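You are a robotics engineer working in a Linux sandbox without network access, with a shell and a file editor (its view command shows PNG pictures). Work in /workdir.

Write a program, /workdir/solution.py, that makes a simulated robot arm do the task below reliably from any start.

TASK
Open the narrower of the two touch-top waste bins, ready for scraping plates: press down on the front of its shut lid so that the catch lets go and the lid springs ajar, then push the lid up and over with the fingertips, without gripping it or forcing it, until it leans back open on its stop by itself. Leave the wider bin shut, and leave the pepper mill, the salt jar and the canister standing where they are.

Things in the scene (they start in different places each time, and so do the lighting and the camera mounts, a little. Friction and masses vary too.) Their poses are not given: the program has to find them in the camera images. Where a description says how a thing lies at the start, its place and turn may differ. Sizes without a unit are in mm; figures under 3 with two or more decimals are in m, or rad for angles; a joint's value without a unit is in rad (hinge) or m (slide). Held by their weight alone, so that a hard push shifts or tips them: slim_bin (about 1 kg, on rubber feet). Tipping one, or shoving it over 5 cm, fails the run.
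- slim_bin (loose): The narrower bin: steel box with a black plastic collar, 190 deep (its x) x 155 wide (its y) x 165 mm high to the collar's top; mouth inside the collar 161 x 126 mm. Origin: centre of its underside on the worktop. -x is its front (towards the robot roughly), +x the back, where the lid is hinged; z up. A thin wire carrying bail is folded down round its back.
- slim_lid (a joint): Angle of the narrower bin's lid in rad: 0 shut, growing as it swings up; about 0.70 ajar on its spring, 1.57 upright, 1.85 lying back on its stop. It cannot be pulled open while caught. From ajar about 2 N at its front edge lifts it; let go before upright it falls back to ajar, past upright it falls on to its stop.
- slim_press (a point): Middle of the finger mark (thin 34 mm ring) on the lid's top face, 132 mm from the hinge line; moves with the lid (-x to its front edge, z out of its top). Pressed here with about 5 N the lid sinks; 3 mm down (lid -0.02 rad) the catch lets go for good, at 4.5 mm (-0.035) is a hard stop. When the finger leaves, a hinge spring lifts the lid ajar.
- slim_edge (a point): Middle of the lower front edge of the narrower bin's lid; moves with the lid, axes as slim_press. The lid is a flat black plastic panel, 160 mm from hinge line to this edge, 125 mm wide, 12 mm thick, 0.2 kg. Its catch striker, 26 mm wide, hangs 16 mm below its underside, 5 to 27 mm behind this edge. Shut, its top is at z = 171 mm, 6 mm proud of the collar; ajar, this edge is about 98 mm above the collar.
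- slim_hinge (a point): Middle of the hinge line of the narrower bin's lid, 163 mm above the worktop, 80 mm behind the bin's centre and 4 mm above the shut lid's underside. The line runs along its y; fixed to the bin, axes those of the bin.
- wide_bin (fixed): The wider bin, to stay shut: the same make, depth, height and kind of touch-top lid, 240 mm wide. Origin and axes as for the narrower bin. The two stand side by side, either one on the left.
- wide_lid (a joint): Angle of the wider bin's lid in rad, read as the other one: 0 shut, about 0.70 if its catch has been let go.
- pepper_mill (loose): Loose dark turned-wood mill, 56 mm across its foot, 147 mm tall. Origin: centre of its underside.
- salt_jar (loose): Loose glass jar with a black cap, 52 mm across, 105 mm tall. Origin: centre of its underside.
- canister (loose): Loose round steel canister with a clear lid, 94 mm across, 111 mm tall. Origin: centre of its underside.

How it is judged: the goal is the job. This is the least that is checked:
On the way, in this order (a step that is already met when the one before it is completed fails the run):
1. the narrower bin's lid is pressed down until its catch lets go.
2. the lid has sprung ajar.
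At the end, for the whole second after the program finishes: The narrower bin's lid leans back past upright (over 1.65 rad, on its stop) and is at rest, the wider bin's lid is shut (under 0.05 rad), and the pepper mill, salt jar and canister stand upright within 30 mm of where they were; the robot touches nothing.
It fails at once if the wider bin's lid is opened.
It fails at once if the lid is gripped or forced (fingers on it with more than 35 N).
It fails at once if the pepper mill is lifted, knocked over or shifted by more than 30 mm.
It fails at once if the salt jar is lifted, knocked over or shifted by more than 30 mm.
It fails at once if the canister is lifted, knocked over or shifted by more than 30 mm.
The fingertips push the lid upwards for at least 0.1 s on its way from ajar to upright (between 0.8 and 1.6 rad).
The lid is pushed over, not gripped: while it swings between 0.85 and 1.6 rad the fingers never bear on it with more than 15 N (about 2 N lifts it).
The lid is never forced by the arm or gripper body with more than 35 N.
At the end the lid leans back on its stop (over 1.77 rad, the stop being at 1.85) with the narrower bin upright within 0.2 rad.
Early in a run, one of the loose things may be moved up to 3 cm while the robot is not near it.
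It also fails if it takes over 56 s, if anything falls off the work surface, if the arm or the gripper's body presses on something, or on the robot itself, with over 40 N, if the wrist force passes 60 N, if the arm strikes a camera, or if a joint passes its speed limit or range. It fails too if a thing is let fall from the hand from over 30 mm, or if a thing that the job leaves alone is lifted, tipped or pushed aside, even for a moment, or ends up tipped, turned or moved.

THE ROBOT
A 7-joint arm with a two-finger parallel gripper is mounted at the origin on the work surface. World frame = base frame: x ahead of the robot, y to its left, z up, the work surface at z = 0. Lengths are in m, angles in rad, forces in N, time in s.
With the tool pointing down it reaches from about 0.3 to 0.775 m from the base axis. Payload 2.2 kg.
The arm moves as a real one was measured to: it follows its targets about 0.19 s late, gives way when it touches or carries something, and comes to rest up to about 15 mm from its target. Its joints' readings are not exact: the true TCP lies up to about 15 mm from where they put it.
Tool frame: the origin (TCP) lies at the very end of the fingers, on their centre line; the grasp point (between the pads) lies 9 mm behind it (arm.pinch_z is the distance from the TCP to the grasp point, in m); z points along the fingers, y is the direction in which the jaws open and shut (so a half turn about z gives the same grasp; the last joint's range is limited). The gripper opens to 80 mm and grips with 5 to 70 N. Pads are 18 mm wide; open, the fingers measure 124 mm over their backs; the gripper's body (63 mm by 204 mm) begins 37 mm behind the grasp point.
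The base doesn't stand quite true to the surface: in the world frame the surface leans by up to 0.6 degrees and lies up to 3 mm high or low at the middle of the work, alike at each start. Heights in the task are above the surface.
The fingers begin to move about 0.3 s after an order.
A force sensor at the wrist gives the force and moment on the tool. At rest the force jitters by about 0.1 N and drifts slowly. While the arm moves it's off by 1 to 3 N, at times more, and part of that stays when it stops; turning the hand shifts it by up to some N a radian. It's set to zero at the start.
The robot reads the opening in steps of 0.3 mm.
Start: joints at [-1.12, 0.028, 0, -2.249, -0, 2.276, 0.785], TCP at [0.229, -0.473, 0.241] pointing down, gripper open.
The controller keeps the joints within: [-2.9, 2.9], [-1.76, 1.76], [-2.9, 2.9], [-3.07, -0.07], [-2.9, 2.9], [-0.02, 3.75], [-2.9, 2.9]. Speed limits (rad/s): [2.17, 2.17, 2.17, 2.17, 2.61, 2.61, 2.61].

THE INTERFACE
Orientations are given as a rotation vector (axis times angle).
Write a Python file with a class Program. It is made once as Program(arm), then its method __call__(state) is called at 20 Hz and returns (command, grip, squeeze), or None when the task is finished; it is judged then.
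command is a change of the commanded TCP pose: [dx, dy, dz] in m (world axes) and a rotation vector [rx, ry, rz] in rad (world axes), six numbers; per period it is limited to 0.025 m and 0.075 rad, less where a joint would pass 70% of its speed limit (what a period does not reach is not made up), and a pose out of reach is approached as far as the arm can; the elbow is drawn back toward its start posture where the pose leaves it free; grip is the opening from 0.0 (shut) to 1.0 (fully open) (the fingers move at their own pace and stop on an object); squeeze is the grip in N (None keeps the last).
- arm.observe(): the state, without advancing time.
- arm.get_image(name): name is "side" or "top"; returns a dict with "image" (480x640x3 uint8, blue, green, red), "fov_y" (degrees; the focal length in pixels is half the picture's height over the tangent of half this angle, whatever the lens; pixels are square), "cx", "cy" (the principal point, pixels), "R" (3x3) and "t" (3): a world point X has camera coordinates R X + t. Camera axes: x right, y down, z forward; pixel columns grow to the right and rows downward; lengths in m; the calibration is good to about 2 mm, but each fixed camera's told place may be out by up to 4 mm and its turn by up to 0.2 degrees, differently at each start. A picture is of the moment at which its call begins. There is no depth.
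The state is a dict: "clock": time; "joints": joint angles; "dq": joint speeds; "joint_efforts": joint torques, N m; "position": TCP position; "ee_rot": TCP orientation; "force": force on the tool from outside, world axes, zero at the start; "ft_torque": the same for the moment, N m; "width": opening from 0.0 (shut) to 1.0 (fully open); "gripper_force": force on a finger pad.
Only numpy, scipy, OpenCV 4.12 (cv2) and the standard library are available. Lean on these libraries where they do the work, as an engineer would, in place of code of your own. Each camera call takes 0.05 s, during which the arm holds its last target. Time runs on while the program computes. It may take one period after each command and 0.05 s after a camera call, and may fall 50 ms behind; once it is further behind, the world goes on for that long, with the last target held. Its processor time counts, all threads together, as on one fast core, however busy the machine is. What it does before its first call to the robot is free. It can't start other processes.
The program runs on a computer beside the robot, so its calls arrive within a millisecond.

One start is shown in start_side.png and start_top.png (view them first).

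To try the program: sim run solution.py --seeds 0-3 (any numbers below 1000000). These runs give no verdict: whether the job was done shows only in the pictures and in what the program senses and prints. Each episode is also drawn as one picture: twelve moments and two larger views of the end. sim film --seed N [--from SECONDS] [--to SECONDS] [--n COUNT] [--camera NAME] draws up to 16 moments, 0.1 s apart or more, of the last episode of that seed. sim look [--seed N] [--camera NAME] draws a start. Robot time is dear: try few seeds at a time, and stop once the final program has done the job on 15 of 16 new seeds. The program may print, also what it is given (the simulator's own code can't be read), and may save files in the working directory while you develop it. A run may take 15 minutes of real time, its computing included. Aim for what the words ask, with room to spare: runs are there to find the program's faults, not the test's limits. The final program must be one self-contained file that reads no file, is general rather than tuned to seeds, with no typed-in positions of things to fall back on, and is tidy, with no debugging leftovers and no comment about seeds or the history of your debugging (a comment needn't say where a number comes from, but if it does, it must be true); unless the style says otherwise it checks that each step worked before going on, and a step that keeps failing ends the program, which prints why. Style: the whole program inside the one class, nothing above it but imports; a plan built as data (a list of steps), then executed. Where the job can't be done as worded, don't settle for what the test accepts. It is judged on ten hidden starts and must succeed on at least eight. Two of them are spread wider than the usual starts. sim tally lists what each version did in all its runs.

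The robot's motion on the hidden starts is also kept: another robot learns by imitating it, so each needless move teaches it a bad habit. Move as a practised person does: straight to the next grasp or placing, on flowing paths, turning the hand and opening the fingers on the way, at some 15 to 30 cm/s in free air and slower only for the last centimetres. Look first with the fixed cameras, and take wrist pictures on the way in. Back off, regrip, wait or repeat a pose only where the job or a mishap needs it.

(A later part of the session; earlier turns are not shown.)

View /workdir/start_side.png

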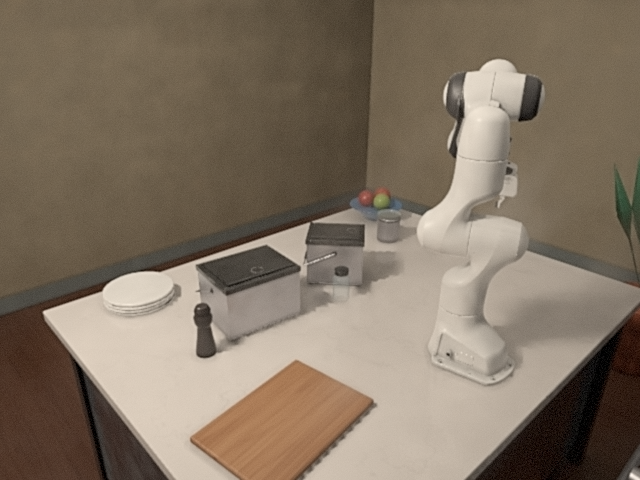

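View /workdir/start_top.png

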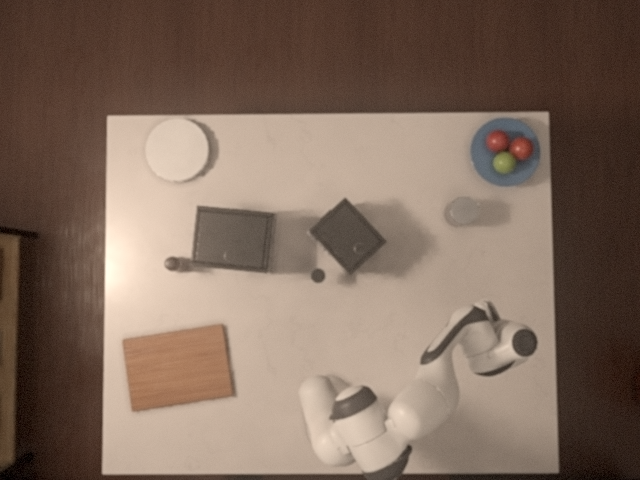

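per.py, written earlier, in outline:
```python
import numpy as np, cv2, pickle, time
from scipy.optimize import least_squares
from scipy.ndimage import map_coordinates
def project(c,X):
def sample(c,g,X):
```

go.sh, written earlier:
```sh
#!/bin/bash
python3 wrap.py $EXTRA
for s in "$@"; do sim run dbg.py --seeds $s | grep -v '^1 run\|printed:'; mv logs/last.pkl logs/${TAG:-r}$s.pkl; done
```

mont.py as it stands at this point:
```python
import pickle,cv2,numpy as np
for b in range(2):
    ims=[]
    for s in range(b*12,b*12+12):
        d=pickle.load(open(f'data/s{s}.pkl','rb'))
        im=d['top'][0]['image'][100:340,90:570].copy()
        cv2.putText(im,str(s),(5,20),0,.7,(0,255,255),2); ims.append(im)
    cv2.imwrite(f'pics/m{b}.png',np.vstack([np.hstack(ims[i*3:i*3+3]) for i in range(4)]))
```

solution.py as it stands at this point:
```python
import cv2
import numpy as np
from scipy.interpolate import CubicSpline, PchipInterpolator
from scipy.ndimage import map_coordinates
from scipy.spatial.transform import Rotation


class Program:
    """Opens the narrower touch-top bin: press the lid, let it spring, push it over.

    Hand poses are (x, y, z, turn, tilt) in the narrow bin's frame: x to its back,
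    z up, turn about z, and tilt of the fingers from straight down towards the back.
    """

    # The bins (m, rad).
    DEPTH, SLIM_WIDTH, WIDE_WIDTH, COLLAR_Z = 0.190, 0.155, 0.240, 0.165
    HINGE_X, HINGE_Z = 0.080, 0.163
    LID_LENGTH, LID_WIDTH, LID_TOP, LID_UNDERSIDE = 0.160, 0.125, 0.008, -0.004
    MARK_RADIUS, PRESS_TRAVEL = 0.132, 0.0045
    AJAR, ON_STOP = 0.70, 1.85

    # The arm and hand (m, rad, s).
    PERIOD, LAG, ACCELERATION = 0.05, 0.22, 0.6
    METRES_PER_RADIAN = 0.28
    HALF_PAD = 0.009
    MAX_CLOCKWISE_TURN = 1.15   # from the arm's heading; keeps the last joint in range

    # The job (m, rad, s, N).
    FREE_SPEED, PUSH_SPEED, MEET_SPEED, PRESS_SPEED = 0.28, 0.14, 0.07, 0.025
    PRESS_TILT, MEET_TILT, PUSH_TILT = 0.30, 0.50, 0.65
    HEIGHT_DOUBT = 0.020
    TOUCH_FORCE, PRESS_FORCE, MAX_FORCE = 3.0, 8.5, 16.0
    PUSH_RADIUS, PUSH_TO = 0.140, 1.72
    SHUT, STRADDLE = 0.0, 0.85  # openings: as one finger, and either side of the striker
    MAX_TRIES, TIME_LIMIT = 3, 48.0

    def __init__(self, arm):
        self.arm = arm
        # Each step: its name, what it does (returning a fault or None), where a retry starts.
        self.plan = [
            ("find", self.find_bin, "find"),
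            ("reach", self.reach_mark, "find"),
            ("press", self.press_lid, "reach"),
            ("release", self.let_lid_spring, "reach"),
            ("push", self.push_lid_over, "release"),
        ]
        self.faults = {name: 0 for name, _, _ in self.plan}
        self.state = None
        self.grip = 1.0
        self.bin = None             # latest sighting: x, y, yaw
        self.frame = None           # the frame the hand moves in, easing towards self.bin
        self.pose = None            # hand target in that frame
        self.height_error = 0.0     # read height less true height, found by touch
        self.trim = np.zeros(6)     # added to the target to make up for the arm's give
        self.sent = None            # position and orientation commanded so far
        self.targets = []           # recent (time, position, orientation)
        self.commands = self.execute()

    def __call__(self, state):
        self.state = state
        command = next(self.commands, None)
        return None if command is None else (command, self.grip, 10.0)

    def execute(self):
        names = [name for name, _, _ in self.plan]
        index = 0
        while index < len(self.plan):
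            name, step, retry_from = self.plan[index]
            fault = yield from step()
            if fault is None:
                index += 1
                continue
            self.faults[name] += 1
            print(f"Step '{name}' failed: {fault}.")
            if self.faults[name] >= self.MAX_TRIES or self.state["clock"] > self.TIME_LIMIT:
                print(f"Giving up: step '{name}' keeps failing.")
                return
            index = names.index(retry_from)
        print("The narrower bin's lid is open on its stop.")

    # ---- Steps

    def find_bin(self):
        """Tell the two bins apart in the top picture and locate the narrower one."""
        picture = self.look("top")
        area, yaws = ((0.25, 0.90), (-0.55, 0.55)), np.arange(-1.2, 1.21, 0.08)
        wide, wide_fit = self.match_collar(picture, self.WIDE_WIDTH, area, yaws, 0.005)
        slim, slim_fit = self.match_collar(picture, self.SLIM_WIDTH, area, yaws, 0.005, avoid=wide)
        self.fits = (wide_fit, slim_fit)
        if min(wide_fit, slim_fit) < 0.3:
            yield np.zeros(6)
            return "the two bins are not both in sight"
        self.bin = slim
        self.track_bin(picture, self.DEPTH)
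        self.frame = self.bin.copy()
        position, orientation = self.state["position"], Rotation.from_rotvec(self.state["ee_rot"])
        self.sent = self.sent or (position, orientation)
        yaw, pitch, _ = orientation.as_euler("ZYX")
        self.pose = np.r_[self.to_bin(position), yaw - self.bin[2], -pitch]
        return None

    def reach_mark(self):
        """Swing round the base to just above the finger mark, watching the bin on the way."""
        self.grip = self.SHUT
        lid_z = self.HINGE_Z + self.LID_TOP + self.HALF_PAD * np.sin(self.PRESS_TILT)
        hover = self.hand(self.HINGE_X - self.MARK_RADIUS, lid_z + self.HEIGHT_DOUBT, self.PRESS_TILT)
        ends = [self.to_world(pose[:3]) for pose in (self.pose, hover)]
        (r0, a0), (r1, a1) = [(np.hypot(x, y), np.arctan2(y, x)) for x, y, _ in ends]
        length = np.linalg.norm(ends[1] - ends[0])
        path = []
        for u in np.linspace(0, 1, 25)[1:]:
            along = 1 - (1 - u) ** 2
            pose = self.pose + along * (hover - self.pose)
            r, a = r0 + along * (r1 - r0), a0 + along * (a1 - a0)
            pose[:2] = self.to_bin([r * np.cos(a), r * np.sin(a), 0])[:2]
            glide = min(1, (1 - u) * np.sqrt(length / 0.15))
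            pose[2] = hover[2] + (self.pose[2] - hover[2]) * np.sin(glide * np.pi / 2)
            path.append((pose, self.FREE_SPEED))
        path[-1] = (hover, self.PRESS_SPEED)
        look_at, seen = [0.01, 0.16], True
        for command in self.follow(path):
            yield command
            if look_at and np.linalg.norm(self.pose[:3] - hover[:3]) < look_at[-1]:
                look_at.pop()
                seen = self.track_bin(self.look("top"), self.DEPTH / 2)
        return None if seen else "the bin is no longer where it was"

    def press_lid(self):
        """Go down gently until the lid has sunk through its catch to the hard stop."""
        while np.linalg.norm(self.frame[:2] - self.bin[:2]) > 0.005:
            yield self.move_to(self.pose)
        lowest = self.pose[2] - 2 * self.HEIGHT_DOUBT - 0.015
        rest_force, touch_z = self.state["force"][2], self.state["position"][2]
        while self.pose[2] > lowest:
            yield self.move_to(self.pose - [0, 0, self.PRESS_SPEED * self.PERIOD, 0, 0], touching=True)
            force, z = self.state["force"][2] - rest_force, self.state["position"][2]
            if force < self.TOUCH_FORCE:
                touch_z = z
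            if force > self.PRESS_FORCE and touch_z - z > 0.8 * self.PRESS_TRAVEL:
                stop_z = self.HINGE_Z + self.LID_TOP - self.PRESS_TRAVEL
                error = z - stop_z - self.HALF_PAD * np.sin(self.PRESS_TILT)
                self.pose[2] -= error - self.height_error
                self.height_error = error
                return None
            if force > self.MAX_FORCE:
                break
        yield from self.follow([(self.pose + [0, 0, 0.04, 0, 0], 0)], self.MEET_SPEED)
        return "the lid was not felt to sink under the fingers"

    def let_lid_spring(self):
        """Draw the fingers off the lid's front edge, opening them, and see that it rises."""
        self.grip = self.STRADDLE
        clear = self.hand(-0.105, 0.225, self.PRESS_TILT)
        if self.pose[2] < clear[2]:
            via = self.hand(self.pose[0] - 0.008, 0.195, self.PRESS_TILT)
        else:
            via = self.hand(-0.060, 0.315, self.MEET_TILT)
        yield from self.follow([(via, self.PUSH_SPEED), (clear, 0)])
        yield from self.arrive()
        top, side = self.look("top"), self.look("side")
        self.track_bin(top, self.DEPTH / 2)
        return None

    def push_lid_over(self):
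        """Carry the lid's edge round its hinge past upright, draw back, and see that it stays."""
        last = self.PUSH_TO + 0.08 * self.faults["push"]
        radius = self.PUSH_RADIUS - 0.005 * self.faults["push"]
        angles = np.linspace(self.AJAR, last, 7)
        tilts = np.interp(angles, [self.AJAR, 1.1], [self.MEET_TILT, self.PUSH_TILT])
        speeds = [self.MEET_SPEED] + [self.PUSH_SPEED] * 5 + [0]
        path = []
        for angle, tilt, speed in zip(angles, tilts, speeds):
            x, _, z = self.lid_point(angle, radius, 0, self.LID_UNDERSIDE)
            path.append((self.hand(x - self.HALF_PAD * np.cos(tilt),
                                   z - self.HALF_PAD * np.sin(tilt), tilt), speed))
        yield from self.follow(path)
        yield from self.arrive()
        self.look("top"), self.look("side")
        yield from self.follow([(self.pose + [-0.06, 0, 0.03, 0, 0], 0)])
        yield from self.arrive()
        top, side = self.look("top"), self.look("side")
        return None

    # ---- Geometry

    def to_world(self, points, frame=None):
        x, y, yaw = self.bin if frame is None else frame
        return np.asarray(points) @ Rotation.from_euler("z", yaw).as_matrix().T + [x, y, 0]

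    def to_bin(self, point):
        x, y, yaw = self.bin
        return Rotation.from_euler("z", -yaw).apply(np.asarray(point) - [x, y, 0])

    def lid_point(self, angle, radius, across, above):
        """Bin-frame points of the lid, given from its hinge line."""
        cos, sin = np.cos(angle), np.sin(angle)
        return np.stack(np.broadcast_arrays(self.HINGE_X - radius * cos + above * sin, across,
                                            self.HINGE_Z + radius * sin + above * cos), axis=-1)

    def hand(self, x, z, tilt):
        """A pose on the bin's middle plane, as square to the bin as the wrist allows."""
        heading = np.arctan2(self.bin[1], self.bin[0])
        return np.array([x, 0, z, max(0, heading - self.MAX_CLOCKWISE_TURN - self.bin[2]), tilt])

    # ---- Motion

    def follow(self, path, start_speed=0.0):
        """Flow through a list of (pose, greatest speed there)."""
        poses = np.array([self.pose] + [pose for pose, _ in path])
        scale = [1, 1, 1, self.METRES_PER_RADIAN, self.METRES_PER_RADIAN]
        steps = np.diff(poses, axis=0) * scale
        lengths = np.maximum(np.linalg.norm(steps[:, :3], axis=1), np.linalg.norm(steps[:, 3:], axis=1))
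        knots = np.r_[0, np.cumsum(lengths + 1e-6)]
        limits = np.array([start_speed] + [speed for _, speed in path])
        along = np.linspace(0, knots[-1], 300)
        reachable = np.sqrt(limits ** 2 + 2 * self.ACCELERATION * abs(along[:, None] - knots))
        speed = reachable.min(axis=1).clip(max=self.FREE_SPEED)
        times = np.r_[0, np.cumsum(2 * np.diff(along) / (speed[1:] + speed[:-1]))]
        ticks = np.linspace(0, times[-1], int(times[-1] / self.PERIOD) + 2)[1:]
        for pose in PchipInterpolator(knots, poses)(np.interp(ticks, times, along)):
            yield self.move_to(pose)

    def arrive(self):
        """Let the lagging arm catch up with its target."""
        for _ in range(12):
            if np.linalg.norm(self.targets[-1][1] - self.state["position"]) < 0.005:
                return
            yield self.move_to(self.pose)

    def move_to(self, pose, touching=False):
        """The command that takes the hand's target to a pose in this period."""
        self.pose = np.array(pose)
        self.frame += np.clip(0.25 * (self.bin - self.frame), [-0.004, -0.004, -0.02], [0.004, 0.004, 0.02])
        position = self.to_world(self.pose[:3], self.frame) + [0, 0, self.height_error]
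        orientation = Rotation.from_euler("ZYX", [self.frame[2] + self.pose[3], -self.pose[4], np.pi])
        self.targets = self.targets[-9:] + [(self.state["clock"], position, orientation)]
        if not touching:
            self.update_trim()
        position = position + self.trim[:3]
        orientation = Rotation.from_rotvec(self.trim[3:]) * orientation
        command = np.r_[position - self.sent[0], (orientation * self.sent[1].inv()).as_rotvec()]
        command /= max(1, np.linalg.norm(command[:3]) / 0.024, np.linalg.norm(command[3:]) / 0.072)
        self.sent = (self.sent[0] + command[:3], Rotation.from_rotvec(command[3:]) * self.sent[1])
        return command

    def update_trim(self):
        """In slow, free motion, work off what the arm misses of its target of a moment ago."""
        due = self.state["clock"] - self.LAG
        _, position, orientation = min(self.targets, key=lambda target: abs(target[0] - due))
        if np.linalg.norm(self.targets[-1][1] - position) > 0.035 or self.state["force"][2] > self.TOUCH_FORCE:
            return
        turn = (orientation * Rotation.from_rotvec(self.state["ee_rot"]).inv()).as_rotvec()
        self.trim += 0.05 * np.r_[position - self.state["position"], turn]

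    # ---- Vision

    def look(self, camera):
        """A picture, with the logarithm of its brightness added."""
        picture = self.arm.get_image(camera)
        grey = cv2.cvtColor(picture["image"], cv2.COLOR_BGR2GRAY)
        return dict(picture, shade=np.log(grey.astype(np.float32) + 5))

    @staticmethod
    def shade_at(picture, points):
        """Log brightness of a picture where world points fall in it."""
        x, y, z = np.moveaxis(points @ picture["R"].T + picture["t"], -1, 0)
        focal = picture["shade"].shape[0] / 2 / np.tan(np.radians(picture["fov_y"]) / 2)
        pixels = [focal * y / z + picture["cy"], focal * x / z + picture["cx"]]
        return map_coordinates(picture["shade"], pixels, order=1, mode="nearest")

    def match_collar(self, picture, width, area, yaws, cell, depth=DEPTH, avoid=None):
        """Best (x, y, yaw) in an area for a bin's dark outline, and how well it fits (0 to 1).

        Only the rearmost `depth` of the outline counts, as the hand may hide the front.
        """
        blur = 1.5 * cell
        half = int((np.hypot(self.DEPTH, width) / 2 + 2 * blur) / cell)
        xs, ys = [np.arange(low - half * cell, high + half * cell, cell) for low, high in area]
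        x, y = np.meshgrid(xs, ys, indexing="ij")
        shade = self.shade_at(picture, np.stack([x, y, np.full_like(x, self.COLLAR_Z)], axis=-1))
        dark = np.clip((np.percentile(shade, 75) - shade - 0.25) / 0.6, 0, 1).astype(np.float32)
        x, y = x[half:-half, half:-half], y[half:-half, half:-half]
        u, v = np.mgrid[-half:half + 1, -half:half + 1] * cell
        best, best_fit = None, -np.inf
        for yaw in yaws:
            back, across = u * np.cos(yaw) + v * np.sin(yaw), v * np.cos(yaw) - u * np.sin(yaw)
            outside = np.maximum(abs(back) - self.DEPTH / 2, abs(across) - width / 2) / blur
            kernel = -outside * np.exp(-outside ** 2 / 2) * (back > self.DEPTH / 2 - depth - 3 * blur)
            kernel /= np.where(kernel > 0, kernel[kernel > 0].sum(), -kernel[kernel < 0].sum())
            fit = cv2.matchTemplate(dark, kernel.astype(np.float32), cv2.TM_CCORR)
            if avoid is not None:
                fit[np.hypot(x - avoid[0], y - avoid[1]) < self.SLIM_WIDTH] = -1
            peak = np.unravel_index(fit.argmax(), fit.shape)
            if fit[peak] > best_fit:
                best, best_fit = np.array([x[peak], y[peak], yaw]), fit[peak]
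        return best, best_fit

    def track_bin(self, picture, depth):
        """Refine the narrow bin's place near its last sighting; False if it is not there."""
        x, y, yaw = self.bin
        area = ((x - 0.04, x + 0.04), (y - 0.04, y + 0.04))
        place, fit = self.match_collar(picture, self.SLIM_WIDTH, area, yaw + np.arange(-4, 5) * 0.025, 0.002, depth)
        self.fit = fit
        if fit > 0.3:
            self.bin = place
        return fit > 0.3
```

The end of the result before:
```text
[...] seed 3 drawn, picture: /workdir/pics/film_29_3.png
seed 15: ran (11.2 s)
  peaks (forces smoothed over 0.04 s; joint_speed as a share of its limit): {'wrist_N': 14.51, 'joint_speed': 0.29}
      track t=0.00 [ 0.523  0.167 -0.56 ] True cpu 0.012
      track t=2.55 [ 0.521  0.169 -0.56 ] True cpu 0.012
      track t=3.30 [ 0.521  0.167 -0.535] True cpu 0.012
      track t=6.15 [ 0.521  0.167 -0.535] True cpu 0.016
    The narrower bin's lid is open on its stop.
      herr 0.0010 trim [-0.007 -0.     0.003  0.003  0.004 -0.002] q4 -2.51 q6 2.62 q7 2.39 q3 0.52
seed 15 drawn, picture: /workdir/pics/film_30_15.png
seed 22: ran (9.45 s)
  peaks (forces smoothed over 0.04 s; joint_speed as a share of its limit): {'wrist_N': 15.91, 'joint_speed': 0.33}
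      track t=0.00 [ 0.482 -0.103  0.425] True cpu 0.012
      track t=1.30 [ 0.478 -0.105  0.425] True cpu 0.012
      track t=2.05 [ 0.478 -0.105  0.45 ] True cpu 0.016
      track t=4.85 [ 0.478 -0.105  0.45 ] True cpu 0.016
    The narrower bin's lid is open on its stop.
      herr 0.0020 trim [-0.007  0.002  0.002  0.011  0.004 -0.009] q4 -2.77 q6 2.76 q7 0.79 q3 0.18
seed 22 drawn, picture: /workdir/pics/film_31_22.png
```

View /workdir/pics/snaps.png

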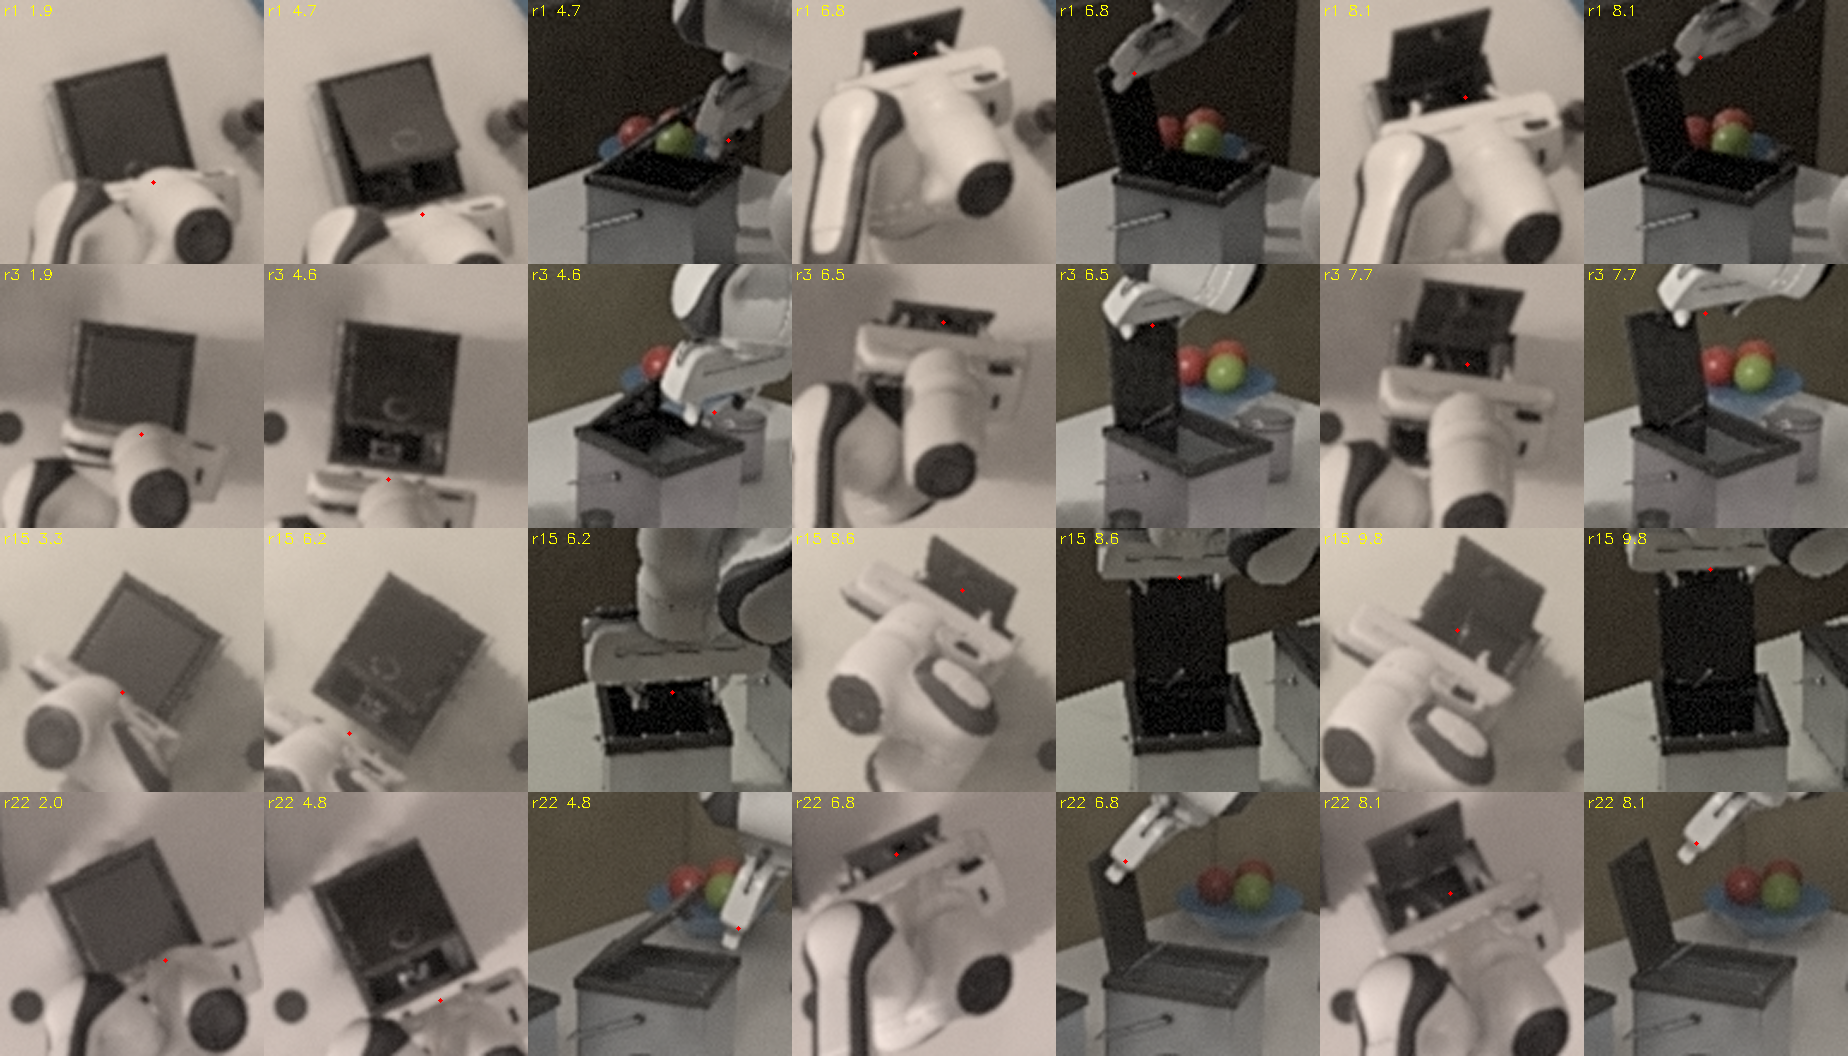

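```bash
cd /workdir; cat > neg.txt <<'E'
def _light(s):
    yield from s.follow([(s.pose-[0,0,.008,0,0],0)],.025)
    s.plan.pop()
Program.press_lid=_light
E
EXTRA=neg.txt TAG=n ./go.sh 1 17 22 2>&1 | grep -v track
cat > ov.py <<'E'
import pickle,sys,numpy as np,cv2
from per import project
from scipy.spatial.transform import Rotation as Rot
from solution import Program
rows=[]
for f in sys.argv[1:]:
  log,pics=pickle.load(open(f'logs/{f}.pkl','rb'));r=[]
  for n,st,c,_ in pics[-4:]:
    R=Rot.from_rotvec(st['ee_rot']);P=st['position'];w=st['width']*.04
    u,v=project(c,P).astype(int);im=cv2.resize(c['image'][v-38:v+38,u-38:u+38],None,fx=6,fy=6,interpolation=cv2.INTER_CUBIC)
    im=(255*(im/255)**.7).astype(np.uint8)
    def box(x,y,z,col):
        C=np.array([[a,b,d] for a in x for b in y for d in z]);p=((project(c,R.apply(C)+P)-[u-38,v-38]+.5)*6).astype(int)
        for i in range(8):
            for k in(1,2,4):
                if i&k==0: cv2.line(im,tuple(p[i]),tuple(p[i+k]),col,1)
    for s in(1,-1): box((-.009,.009),(s*w,s*(w+.012)),(0,-.018),(0,0,255))
    box((-.0315,.0315),(-.102,.102),(-.046,-.046),(0,255,0))
    r.append(im)
  rows.append(np.hstack(r))
cv2.imwrite('pics/ov.png',np.vstack(rows))
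E
python3 ov.py r1 r3 r15 r22
cat > tr.py <<'E'
import pickle,sys,numpy as np
from scipy.spatial.transform import Rotation as Rot
np.set_printoptions(precision=3,suppress=True,linewidth=200)
log,pics=pickle.load(open(f'logs/{sys.argv[1]}.pkl','rb'))
for l,m in zip(log[::2],log[1::2]):
    b=l['bin'];R=Rot.from_euler('z',-b[2])
    print('%.2f'%l['clock'],l['pose'],(R.apply(l['position']-[b[0],b[1],0])*1000).round(),'v %.2f'%(np.linalg.norm(m['position']-l['position'])/(m['clock']-l['clock'])),R.apply(l['force']).round(1),'%.2f'%l['width'],(l['trim'][:3]*1000).round())
E
python3 tr.py r22
```

View /workdir/pics/ov.png

```text
seed 1: ran (4.6 s)
  peaks (forces smoothed over 0.04 s; joint_speed as a share of its limit): {'wrist_N': 1.12, 'joint_speed': 0.34}
    The narrower bin's lid is open on its stop.
      herr 0.0000 trim [-0.007  0.003  0.003  0.005 -0.007  0.006] q4 -2.37 q6 2.64 q7 0.79 q3 0.26
seed 1 drawn, picture: /workdir/pics/film_32_1.png
seed 17: ran (5.75 s)
  peaks (forces smoothed over 0.04 s; joint_speed as a share of its limit): {'wrist_N': 1.32, 'joint_speed': 0.24}
    The narrower bin's lid is open on its stop.
      herr 0.0000 trim [-0.008 -0.001  0.003 -0.001 -0.006 -0.003] q4 -2.60 q6 2.74 q7 1.65 q3 0.45
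seed 17 drawn, picture: /workdir/pics/film_33_17.png
seed 22: ran (4.8 s)
  peaks (forces smoothed over 0.04 s; joint_speed as a share of its limit): {'wrist_N': 1.16, 'joint_speed': 0.33}
    The narrower bin's lid is open on its stop.
      herr 0.0000 trim [-0.008  0.001  0.003 -0.001 -0.005  0.011] q4 -2.76 q6 2.70 q7 0.79 q3 0.18
seed 22 drawn, picture: /workdir/pics/film_34_22.png
0.00 [-0.382 -0.232  0.242 -1.541  0.002] [-383. -233.  242.] v 0.00 [0. 0. 0.] 1.00 [0. 0. 0.]
0.15 [-0.376 -0.231  0.242 -1.522  0.006] [-383. -233.  242.] v 0.00 [ 0.1 -0.1  0.1] 1.00 [ 0.  0. -0.]
0.25 [-0.365 -0.229  0.242 -1.48   0.014] [-383. -233.  242.] v 0.02 [-0.7  0.1  0.1] 1.00 [ 0.  0. -0.]
0.35 [-0.347 -0.224  0.242 -1.418  0.026] [-379. -233.  242.] v 0.08 [-1.2  0.2  0.3] 1.00 [ 0.  0. -0.]
0.45 [-0.324 -0.218  0.242 -1.334  0.042] [-369. -232.  242.] v 0.15 [-1.4 -0.6 -0.3] 0.92 [ 0.  0. -0.]
0.55 [-0.298 -0.209  0.242 -1.237  0.061] [-353. -231.  241.] v 0.21 [-0.6 -1.3 -0.4] 0.80 [ 0.  0. -0.]
0.65 [-0.273 -0.198  0.242 -1.139  0.08 ] [-331. -227.  240.] v 0.27 [-0.4 -0.7 -0.2] 0.68 [ 0.  0. -0.]
0.75 [-0.248 -0.186  0.242 -1.041  0.099] [-304. -220.  239.] v 0.29 [-0.4  0.1  0.2] 0.56 [ 0.  0. -0.]
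0.85 [-0.225 -0.173  0.242 -0.943  0.118] [-277. -211.  238.] v 0.30 [-0.5 -0.3 -0.9] 0.43 [ 0.  0. -0.]
0.95 [-0.202 -0.159  0.242 -0.845  0.137] [-250. -199.  238.] v 0.28 [-0.  -0.1 -0.8] 0.31 [ 0.  0. -0.]
1.05 [-0.18  -0.144  0.242 -0.747  0.156] [-225. -185.  239.] v 0.27 [-0.2 -0.8 -1.4] 0.19 [ 0.  0. -0.]
1.15 [-0.159 -0.128  0.242 -0.649  0.175] [-202. -171.  239.] v 0.27 [ 1.7 -1.2 -0.2] 0.06 [ 0.  0. -0.]
1.25 [-0.14  -0.111  0.242 -0.551  0.194] [-180. -156.  239.] v 0.27 [1.7 0.2 0.4] 0.01 [ 0.  0. -0.]
1.40 [-0.121 -0.093  0.241 -0.453  0.213] [-145. -131.  239.] v 0.22 [ 1.6  1.2 -0.5] 0.01 [ 0.  0. -0.]
1.50 [-0.104 -0.074  0.239 -0.355  0.232] [-130. -117.  239.] v 0.19 [ 0.5 -0.6 -0.1] 0.01 [ 0.  0. -0.]
1.60 [-0.088 -0.054  0.236 -0.257  0.25 ] [-117. -103.  239.] v 0.22 [ 0.2 -0.7 -0.2] 0.01 [ 0.  0. -0.]
1.70 [-0.073 -0.034  0.229 -0.159  0.269] [-102.  -86.  237.] v 0.25 [0.8 0.2 0.9] 0.01 [ 0.  0. -0.]
1.80 [-0.062 -0.017  0.22  -0.078  0.285] [-86. -66. 234.] v 0.27 [ 0.6  1.1 -0.1] 0.01 [ 0.  0. -0.]
1.90 [-0.055 -0.005  0.209 -0.024  0.295] [-71. -45. 229.] v 0.26 [1.1 0.8 0.7] 0.01 [ 0.  0. -0.]
2.00 [-0.052 -0.001  0.199 -0.003  0.299] [-58. -25. 222.] v 0.21 [ 0.8  0.3 -0.1] 0.01 [-0.  1. -0.]
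2.15 [-0.052  0.     0.194 -0.     0.3  ] [-50.  -3. 210.] v 0.11 [ 1.   0.1 -0.7] 0.01 [-1.  1. -1.]
2.25 [-0.052  0.     0.191 -0.     0.3  ] [-49.   3. 203.] v 0.06 [ 0.5  0.6 -0.4] 0.01 [-1.  1. -1.]
2.35 [-0.052  0.     0.189 -0.     0.3  ] [-51.   4. 198.] v 0.04 [ 0.4 -0.  -0.1] 0.01 [-1.  1. -1.]
2.45 [-0.052  0.     0.186 -0.     0.3  ] [-52.   3. 194.] v 0.03 [0.2 0.1 0.2] 0.01 [-1.  1. -1.]
2.55 [-0.052  0.     0.184 -0.     0.3  ] [-53.   2. 192.] v 0.03 [ 0.3 -0.2  0.3] 0.01 [-1.  1. -1.]
2.65 [-0.052  0.     0.181 -0.     0.3  ] [-53.   1. 189.] v 0.02 [ 0.2 -0.6  0.1] 0.01 [-1.  1. -1.]
2.75 [-0.052  0.     0.179 -0.     0.3  ] [-53.   1. 187.] v 0.02 [ 0.5 -0.6  0.1] 0.01 [-1.  1. -1.]
2.85 [-0.052  0.     0.176 -0.     0.3  ] [-52.   1. 185.] v 0.02 [ 0.5 -0.3  0.3] 0.01 [-1.  1. -1.]
2.95 [-0.052  0.     0.174 -0.     0.3  ] [-52.   1. 182.] v 0.02 [ 0.3 -0.2  0.3] 0.01 [-1.  1. -1.]
3.05 [-0.052  0.     0.171 -0.     0.3  ] [-52.   1. 180.] v 0.02 [ 0.2 -0.5  0.1] 0.01 [-1.  1. -1.]
3.15 [-0.052  0.     0.169 -0.     0.3  ] [-52.   1. 177.] v 0.02 [ 0.1 -0.1  0.9] 0.01 [-1.  1. -1.]
3.25 [-0.052  0.     0.166 -0.     0.3  ] [-52.   1. 175.] v 0.00 [-1.9  1.7  5. ] 0.01 [-1.  1. -1.]
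3.35 [-0.052  0.     0.164 -0.     0.3  ] [-52.   1. 175.] v 0.00 [-1.6  1.6  4.6] 0.01 [-1.  1. -1.]
3.45 [-0.052  0.     0.161 -0.     0.3  ] [-52.   1. 175.] v 0.01 [-2.3  1.5  5. ] 0.01 [-1.  1. -1.]
3.55 [-0.052  0.     0.159 -0.     0.3  ] [-52.   1. 173.] v 0.02 [-2.3  1.   5.3] 0.01 [-1.  1. -1.]
3.65 [-0.052  0.     0.156 -0.     0.3  ] [-52.   1. 172.] v 0.01 [-2.3  1.2  6.3] 0.01 [-1.  1. -1.]
3.75 [-0.052  0.     0.158 -0.     0.3  ] [-52.   1. 171.] v 0.00 [-5.8  4.6 13.2] 0.01 [-1.  1. -1.]
3.85 [-0.053  0.     0.167 -0.     0.3  ] [-52.   1. 171.] v 0.00 [-5.9  5.  13.9] 0.01 [-1.  1. -1.]
3.95 [-0.056  0.     0.182 -0.     0.3  ] [-52.   1. 171.] v 0.01 [-3.9  3.5  8.4] 0.01 [-1.  1. -1.]
4.05 [-0.06   0.     0.196  0.     0.3  ] [-52.   0. 172.] v 0.03 [1.1 0.3 0.8] 0.03 [-1.  1. -1.]
4.15 [-0.069  0.     0.207  0.     0.3  ] [-52.  -1. 176.] v 0.07 [ 0.9 -0.6  0.1] 0.14 [-1.  1. -0.]
4.25 [-0.085  0.     0.217  0.     0.3  ] [-53.  -2. 184.] v 0.12 [ 1.   0.  -0.4] 0.26 [-2.  1.  1.]
4.35 [-0.097  0.     0.223  0.     0.3  ] [-57.  -4. 196.] v 0.16 [ 1.9 -0.5  0.3] 0.39 [-3.  1.  2.]
4.45 [-0.104  0.     0.225  0.     0.3  ] [-67.  -6. 209.] v 0.18 [1.1 0.4 0.1] 0.51 [-5.  1.  4.]
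4.55 [-0.105  0.     0.225  0.     0.3  ] [-82.  -9. 220.] v 0.16 [ 0.6 -0.4  0.6] 0.63 [-6.  1.  4.]
4.65 [-0.105  0.     0.225  0.     0.3  ] [-94.  -8. 226.] v 0.10 [-0.2 -0.3  0.9] 0.76 [-8.  1.  4.]
4.75 [-0.105  0.     0.225  0.     0.3  ] [-101.   -6.  229.] v 0.05 [-0.4  0.   0.7] 0.84 [-9.  1.  4.]
4.85 [-0.104  0.     0.225  0.     0.302] [-104.   -3.  230.] v 0.02 [0.6 0.4 0.3] 0.85 [-9.  2.  4.]
5.05 [-0.098  0.     0.225  0.     0.319] [-106.   -1.  229.] v 0.00 [ 0.5 -0.4  0.1] 0.85 [-9.  2.  4.]
5.15 [-0.086  0.     0.227  0.     0.351] [-107.   -1.  229.] v 0.01 [ 0.4 -0.5 -0.1] 0.85 [-8.  2.  4.]
5.25 [-0.069  0.     0.231  0.     0.4  ] [-105.    0.  229.] v 0.06 [-0.  -0.3  0.2] 0.85 [-8.  2.  3.]
5.35 [-0.052  0.     0.238  0.     0.451] [-98.   4. 231.] v 0.14 [-0.2 -0.4 -0.6] 0.85 [-7.  2.  3.]
5.45 [-0.041  0.     0.244  0.     0.487] [-84.   7. 236.] v 0.18 [ 0.2 -0.1 -0.1] 0.85 [-6.  3.  3.]
5.55 [-0.035  0.     0.248  0.     0.51 ] [-68.   9. 243.] v 0.16 [1.5 0.1 0.6] 0.85 [-4.  3.  3.]
5.65 [-0.027  0.     0.257  0.     0.542] [-54.  10. 250.] v 0.12 [ 0.9 -0.   0.4] 0.85 [-2.  2.  2.]
5.75 [-0.016  0.     0.267  0.     0.584] [-43.   9. 254.] v 0.09 [-0.9  0.2  0.7] 0.85 [-1.  2.  2.]
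5.85 [-0.002  0.     0.276  0.     0.627] [-35.   8. 259.] v 0.12 [-1.3  0.1  0.1] 0.85 [-0.  1.  2.]
5.95 [0.012 0.    0.284 0.    0.646] [-25.   7. 268.] v 0.16 [-0.7  0.4 -0.1] 0.85 [1. 1. 2.]
6.05 [0.026 0.    0.289 0.    0.65 ] [-12.   7. 277.] v 0.16 [-0.9  0.7  0.4] 0.85 [2. 1. 2.]
6.15 [0.041 0.    0.294 0.    0.65 ] [  1.   6. 286.] v 0.16 [-0.7  0.3 -0.3] 0.85 [4. 1. 2.]
6.25 [0.057 0.    0.297 0.    0.65 ] [ 15.   6. 294.] v 0.16 [ 0.2  0.6 -0.2] 0.85 [5. 1. 2.]
6.35 [0.072 0.    0.297 0.    0.65 ] [ 30.   5. 299.] v 0.16 [-0.8 -0.   0.6] 0.85 [6. 1. 2.]
6.45 [0.083 0.    0.297 0.    0.65 ] [ 46.   4. 303.] v 0.16 [-0.7  0.3  0.8] 0.85 [7. 1. 1.]
6.55 [0.089 0.    0.297 0.    0.65 ] [ 62.   3. 305.] v 0.15 [-0.   0.5  0.7] 0.85 [8. 1. 1.]
6.65 [0.09  0.    0.297 0.    0.65 ] [ 76.   3. 305.] v 0.12 [ 0.8 -0.6  0.8] 0.85 [ 9.  1. -0.]
6.75 [0.09  0.    0.297 0.    0.65 ] [ 87.   2. 303.] v 0.07 [ 0.9 -0.1  0.3] 0.85 [10.  1. -0.]
6.95 [0.087 0.    0.298 0.    0.65 ] [ 94.  -1. 297.] v 0.01 [ 0.9 -0.3 -0. ] 0.85 [ 9.  1. -1.]
7.05 [0.08  0.    0.301 0.    0.65 ] [ 94.  -2. 297.] v 0.00 [ 0.6 -0.1 -0. ] 0.85 [ 9.  1. -0.]
7.15 [0.068 0.    0.308 0.    0.65 ] [ 94.  -2. 297.] v 0.01 [0.5 0.  0.3] 0.85 [8. 1. 0.]
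7.25 [0.052 0.    0.316 0.    0.65 ] [ 94.  -3. 298.] v 0.06 [ 1.1  0.  -0.3] 0.85 [7. 1. 0.]
7.35 [0.039 0.    0.322 0.    0.65 ] [ 89.  -7. 302.] v 0.12 [ 1.  -0.4 -0.7] 0.85 [5. 0. 1.]
7.45 [0.032 0.    0.325 0.    0.65 ] [ 78. -11. 309.] v 0.16 [ 0.7 -0.5 -0.4] 0.85 [2. 0. 2.]
7.55 [0.03  0.    0.327 0.    0.65 ] [ 64. -13. 317.] v 0.16 [-0.3  0.1  0.3] 0.85 [-1.  0.  3.]
7.65 [0.03  0.    0.327 0.    0.65 ] [ 51. -13. 324.] v 0.12 [-0.   0.1 -0.2] 0.85 [-3.  0.  3.]
7.75 [0.03  0.    0.327 0.    0.65 ] [ 42. -10. 330.] v 0.07 [0.1 0.1 0.6] 0.85 [-5.  1.  3.]
7.85 [0.03  0.    0.327 0.    0.65 ] [ 37.  -7. 332.] v 0.04 [-0.1 -0.4  0.5] 0.85 [-6.  1.  3.]
7.95 [0.03  0.    0.327 0.    0.65 ] [ 34.  -4. 332.] v 0.03 [0.3 0.2 0.6] 0.85 [-6.  1.  3.]
```

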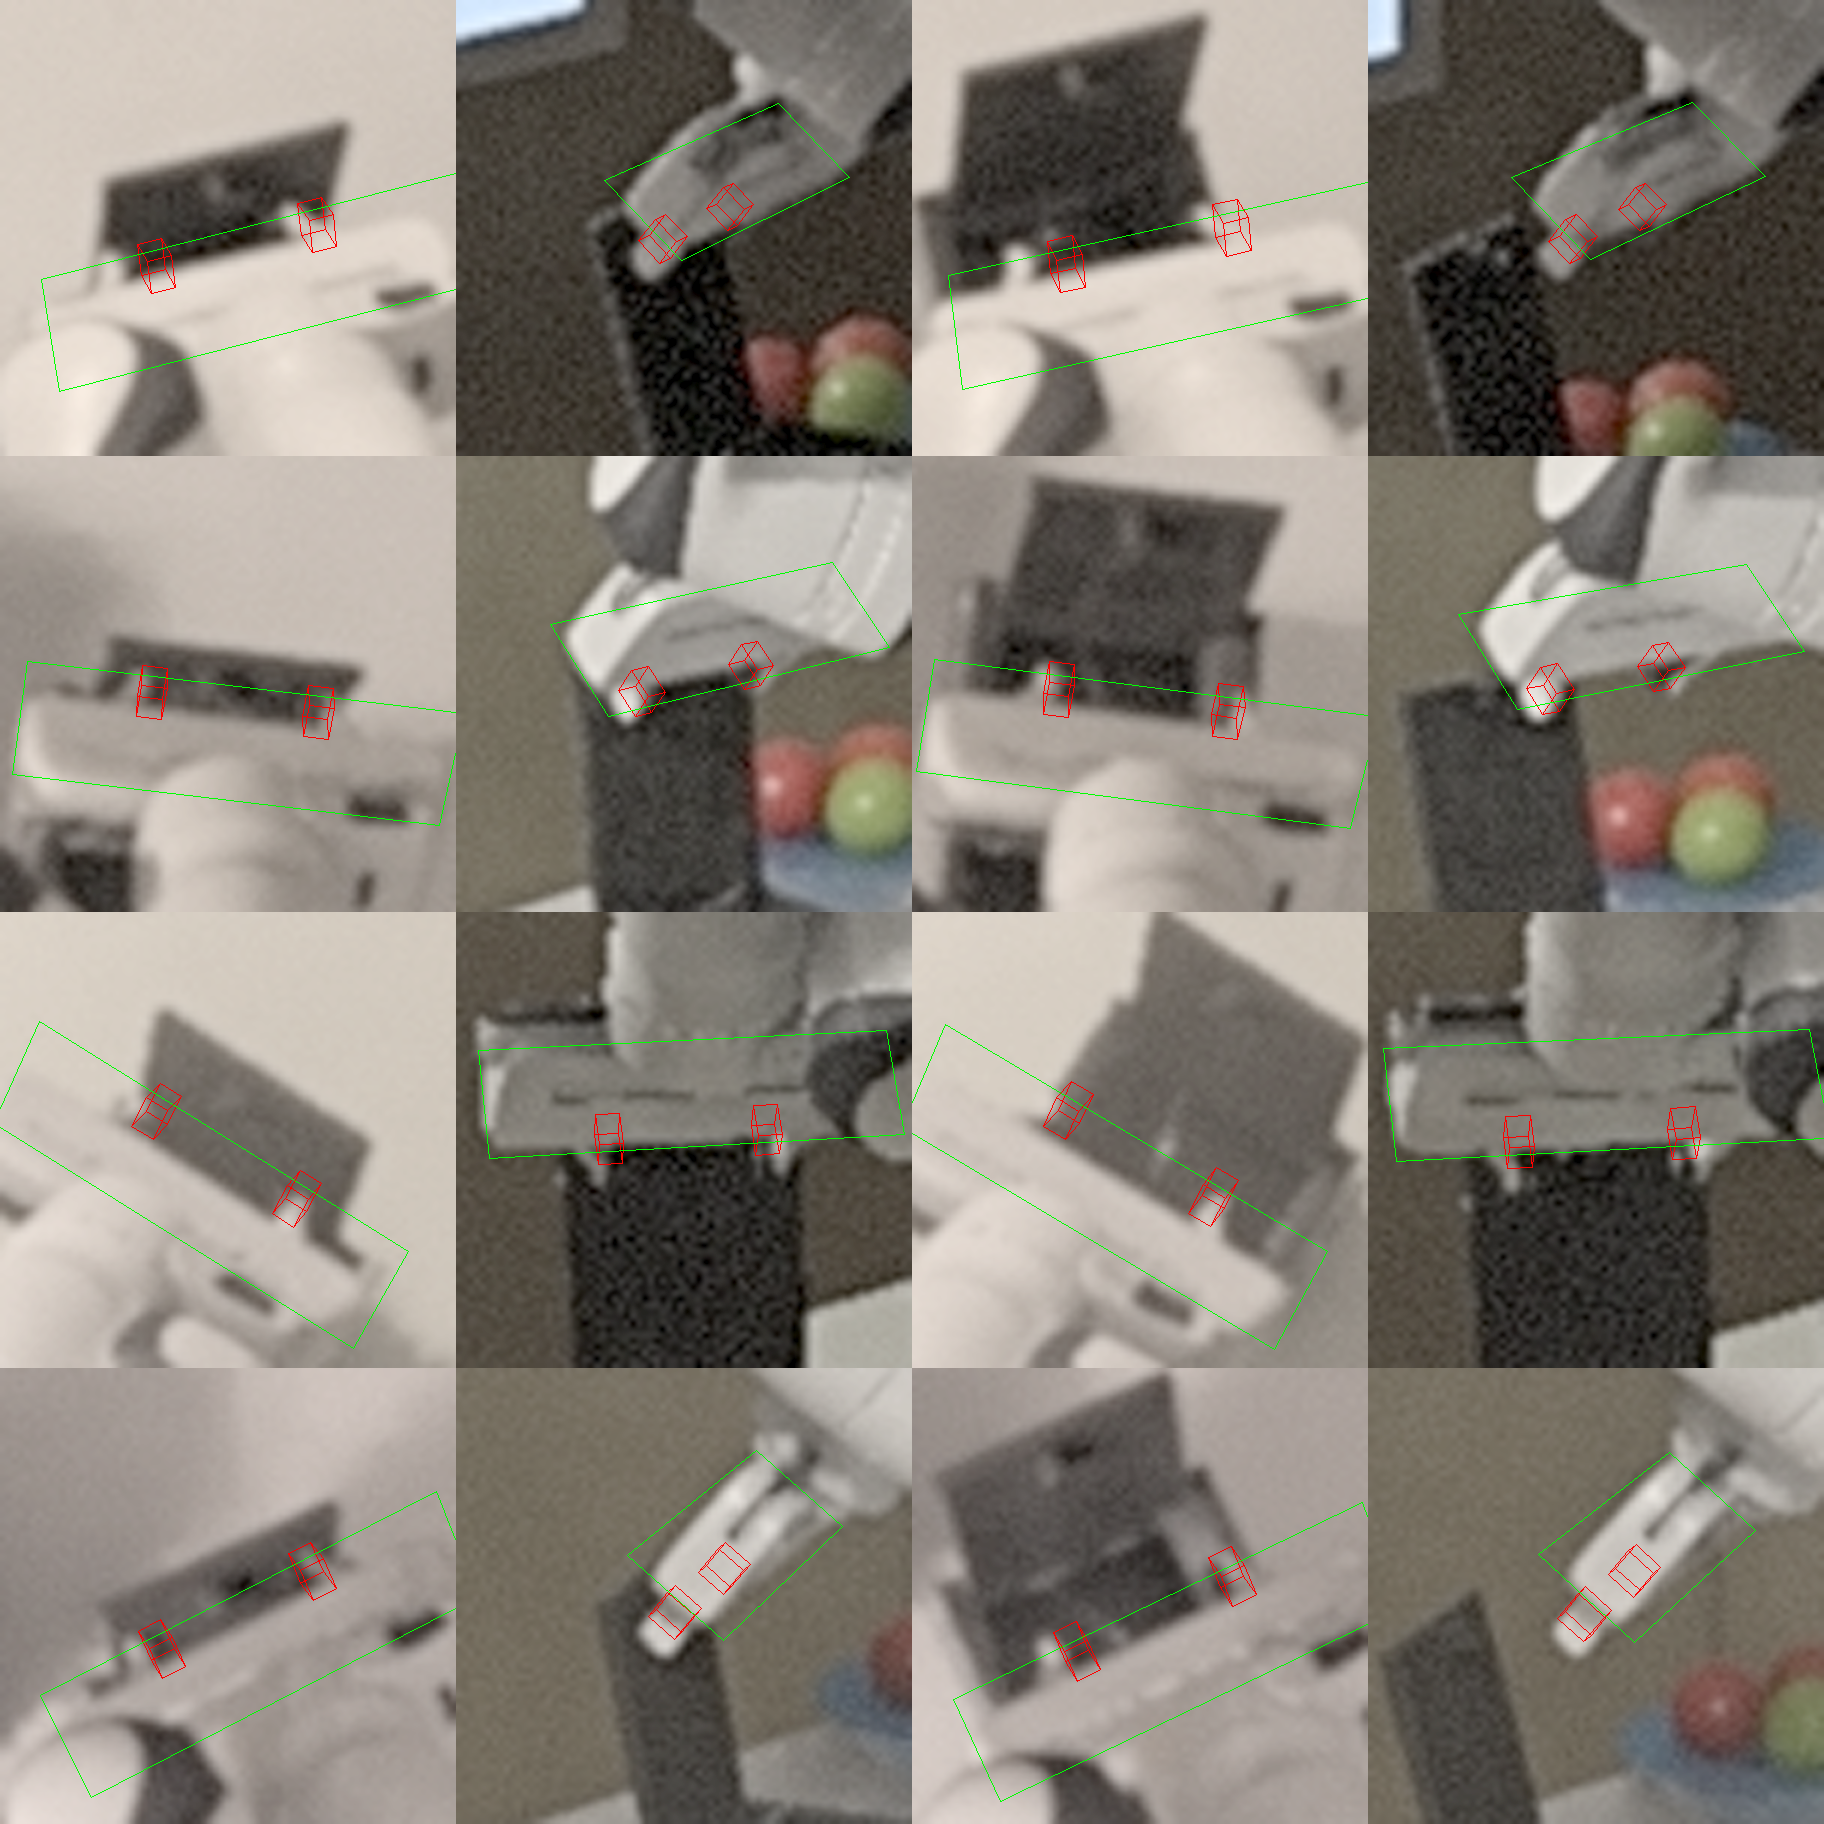

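```bash
cd /workdir; python3 - <<'E'
s=open('solution.py').read()
s+='''
    def mark_contrast(self, picture, angle):
        """How clearly the bright finger ring shows where a lid at this angle would carry it."""
        along, across, ring, turn = np.ix_(np.arange(-0.012, 0.0121, 0.002), np.arange(-0.006, 0.0061, 0.002),
                                           self.RING_RADIUS + np.array([-0.007, 0, 0.007]),
                                           np.linspace(0, 2 * np.pi, 36, endpoint=False))
        points = self.lid_point(angle, self.MARK_RADIUS + along + ring * np.cos(turn),
                                across + ring * np.sin(turn), self.LID_TOP)
        inner, on, outer = np.moveaxis(self.shade_at(picture, self.to_world(points)), 2, 0)
        return np.clip(on - np.maximum(inner, outer), -0.1, 0.1).mean(axis=-1).max()

    def leaning_angle(self, picture):
        """Angle of a lid that stands out dark behind the bin, or None if none does."""
        angles = np.arange(1.66, 2.05, 0.02)
        sides = angles[:, None, None] + np.array([-0.04, 0.04])[:, None]
        points = self.lid_point(sides, self.LID_LENGTH, np.linspace(-0.4, 0.4, 21) * self.LID_WIDTH, self.LID_TOP)
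        lid, beyond = np.moveaxis(self.shade_at(picture, self.to_world(points)), 1, 0)
        contrast = np.median(beyond - lid, axis=1)
        self.con = contrast.max()
        return angles[contrast.argmax()] if contrast.max() > 0.2 else None
'''
s=s.replace("MARK_RADIUS, PRESS_TRAVEL = 0.132, 0.0045","MARK_RADIUS, RING_RADIUS, PRESS_TRAVEL = 0.132, 0.016, 0.0045")
open('solution.py','w').write(s)
E
cat > chk.py <<'E'
import pickle,sys,numpy as np
from scipy.spatial.transform import Rotation as Rot
from solution import Program
np.set_printoptions(precision=3,suppress=True,linewidth=200)
class A:
    def get_image(s,n): return c
p=Program(A())
if sys.argv[1]=='s':
  o=[]
  for s in range(24):
    d=pickle.load(open(f'data/s{s}.pkl','rb'));c=d['top'][0];p.state=d['state'];list(p.find_bin());pic=p.look('top');p.track_bin(pic,.095)
    o.append([p.mark_contrast(pic,0),p.mark_contrast(pic,.7),p.leaning_angle(pic) or 0])
  print(np.array(o).T)
for f in sys.argv[2:]:
  log,pics=pickle.load(open(f'logs/{f}.pkl','rb'));p.bin=log[-1]['bin'];o=''
  for n,st,c,_ in pics[3:]:
    if n=='top':
      pic=p.look(n);o+=' | %.1f ring0 %.3f ring.7 %.3f lean %.2f'%(st['clock'],p.mark_contrast(pic,0),p.mark_contrast(pic,.7),p.leaning_angle(pic) or 0)
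  print(f,o)
  b=p.bin;R=Rot.from_euler('z',-b[2]);herr=log[-1]['tp'][2]-log[-1]['pose'][2]
  C=np.array([R.apply(l['position']+Rot.from_rotvec(l['ee_rot']).apply([.009,0,0])-[b[0],b[1],herr]) for l in log if l['pose'][4]>.35 and l['width']>.8 and l['clock']>3])
  if len(C):
    a=np.arctan2(C[:,2]-.163,.08-C[:,0]);k=a.argmax();rho=np.hypot(C[:,2]-.163,.08-C[:,0]);A_=[.55,.65,.75,.9,1.1,1.3,1.5]
    print('    rho',np.interp(A_,a[:k],rho[:k])*1000//1,'y',np.interp(A_,a[:k],C[:k,1])*1000//1,'max angle %.2f'%(a.max()+.028))
E
python3 chk.py s r1 r3 r15 r22 n1 n17 n22
```

```text
[[ 0.058  0.084  0.088  0.069  0.054  0.063  0.064  0.075  0.084  0.094  0.065  0.047  0.081  0.08   0.085  0.029  0.078  0.06   0.072  0.055  0.043  0.045  0.061  0.07 ]
 [ 0.002 -0.    -0.    -0.003 -0.001  0.005  0.    -0.002 -0.001  0.007  0.004 -0.003 -0.004 -0.003  0.014 -0.001 -0.    -0.001  0.    -0.002 -0.002 -0.    -0.004  0.005]
 [ 0.     0.     0.     0.     0.     0.     0.     0.     0.     0.     0.     0.     0.     0.     0.     0.     0.     0.     0.     0.     0.     0.     0.     0.   ]]
r1  | 4.7 ring0 -0.012 ring.7 0.082 lean 0.00 | 6.8 ring0 -0.020 ring.7 -0.014 lean 1.82 | 8.1 ring0 -0.030 ring.7 -0.009 lean 1.82
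    rho [160. 151. 147. 146. 148. 151. 154.] y [9. 9. 8. 6. 6. 6. 6.] max angle 1.74
r3  | 4.6 ring0 0.019 ring.7 0.087 lean 0.00 | 6.5 ring0 -0.008 ring.7 -0.010 lean 1.66 | 7.7 ring0 0.002 ring.7 -0.006 lean 1.84
    rho [165. 153. 147. 145. 146. 147. 147.] y [1. 2. 1. 1. 1. 1. 0.] max angle 1.77
r15  | 6.2 ring0 0.016 ring.7 0.078 lean 0.00 | 8.6 ring0 -0.008 ring.7 -0.025 lean 1.84 | 9.8 ring0 -0.023 ring.7 -0.010 lean 1.84
    rho [157. 149. 145. 145. 145. 146. 147.] y [-10. -10.  -8.  -6.  -5.  -6.  -6.] max angle 1.76
r22  | 4.8 ring0 0.015 ring.7 0.082 lean 0.00 | 6.8 ring0 -0.010 ring.7 -0.012 lean 1.70 | 8.1 ring0 0.008 ring.7 -0.005 lean 1.82
    rho [160. 150. 145. 144. 145. 146. 146.] y [9. 9. 7. 6. 6. 4. 3.] max angle 1.76
n1  | 3.2 ring0 0.085 ring.7 -0.007 lean 0.00
n17  | 4.3 ring0 0.056 ring.7 0.007 lean 0.00
n22  | 3.4 ring0 0.054 ring.7 0.007 lean 0.00
```

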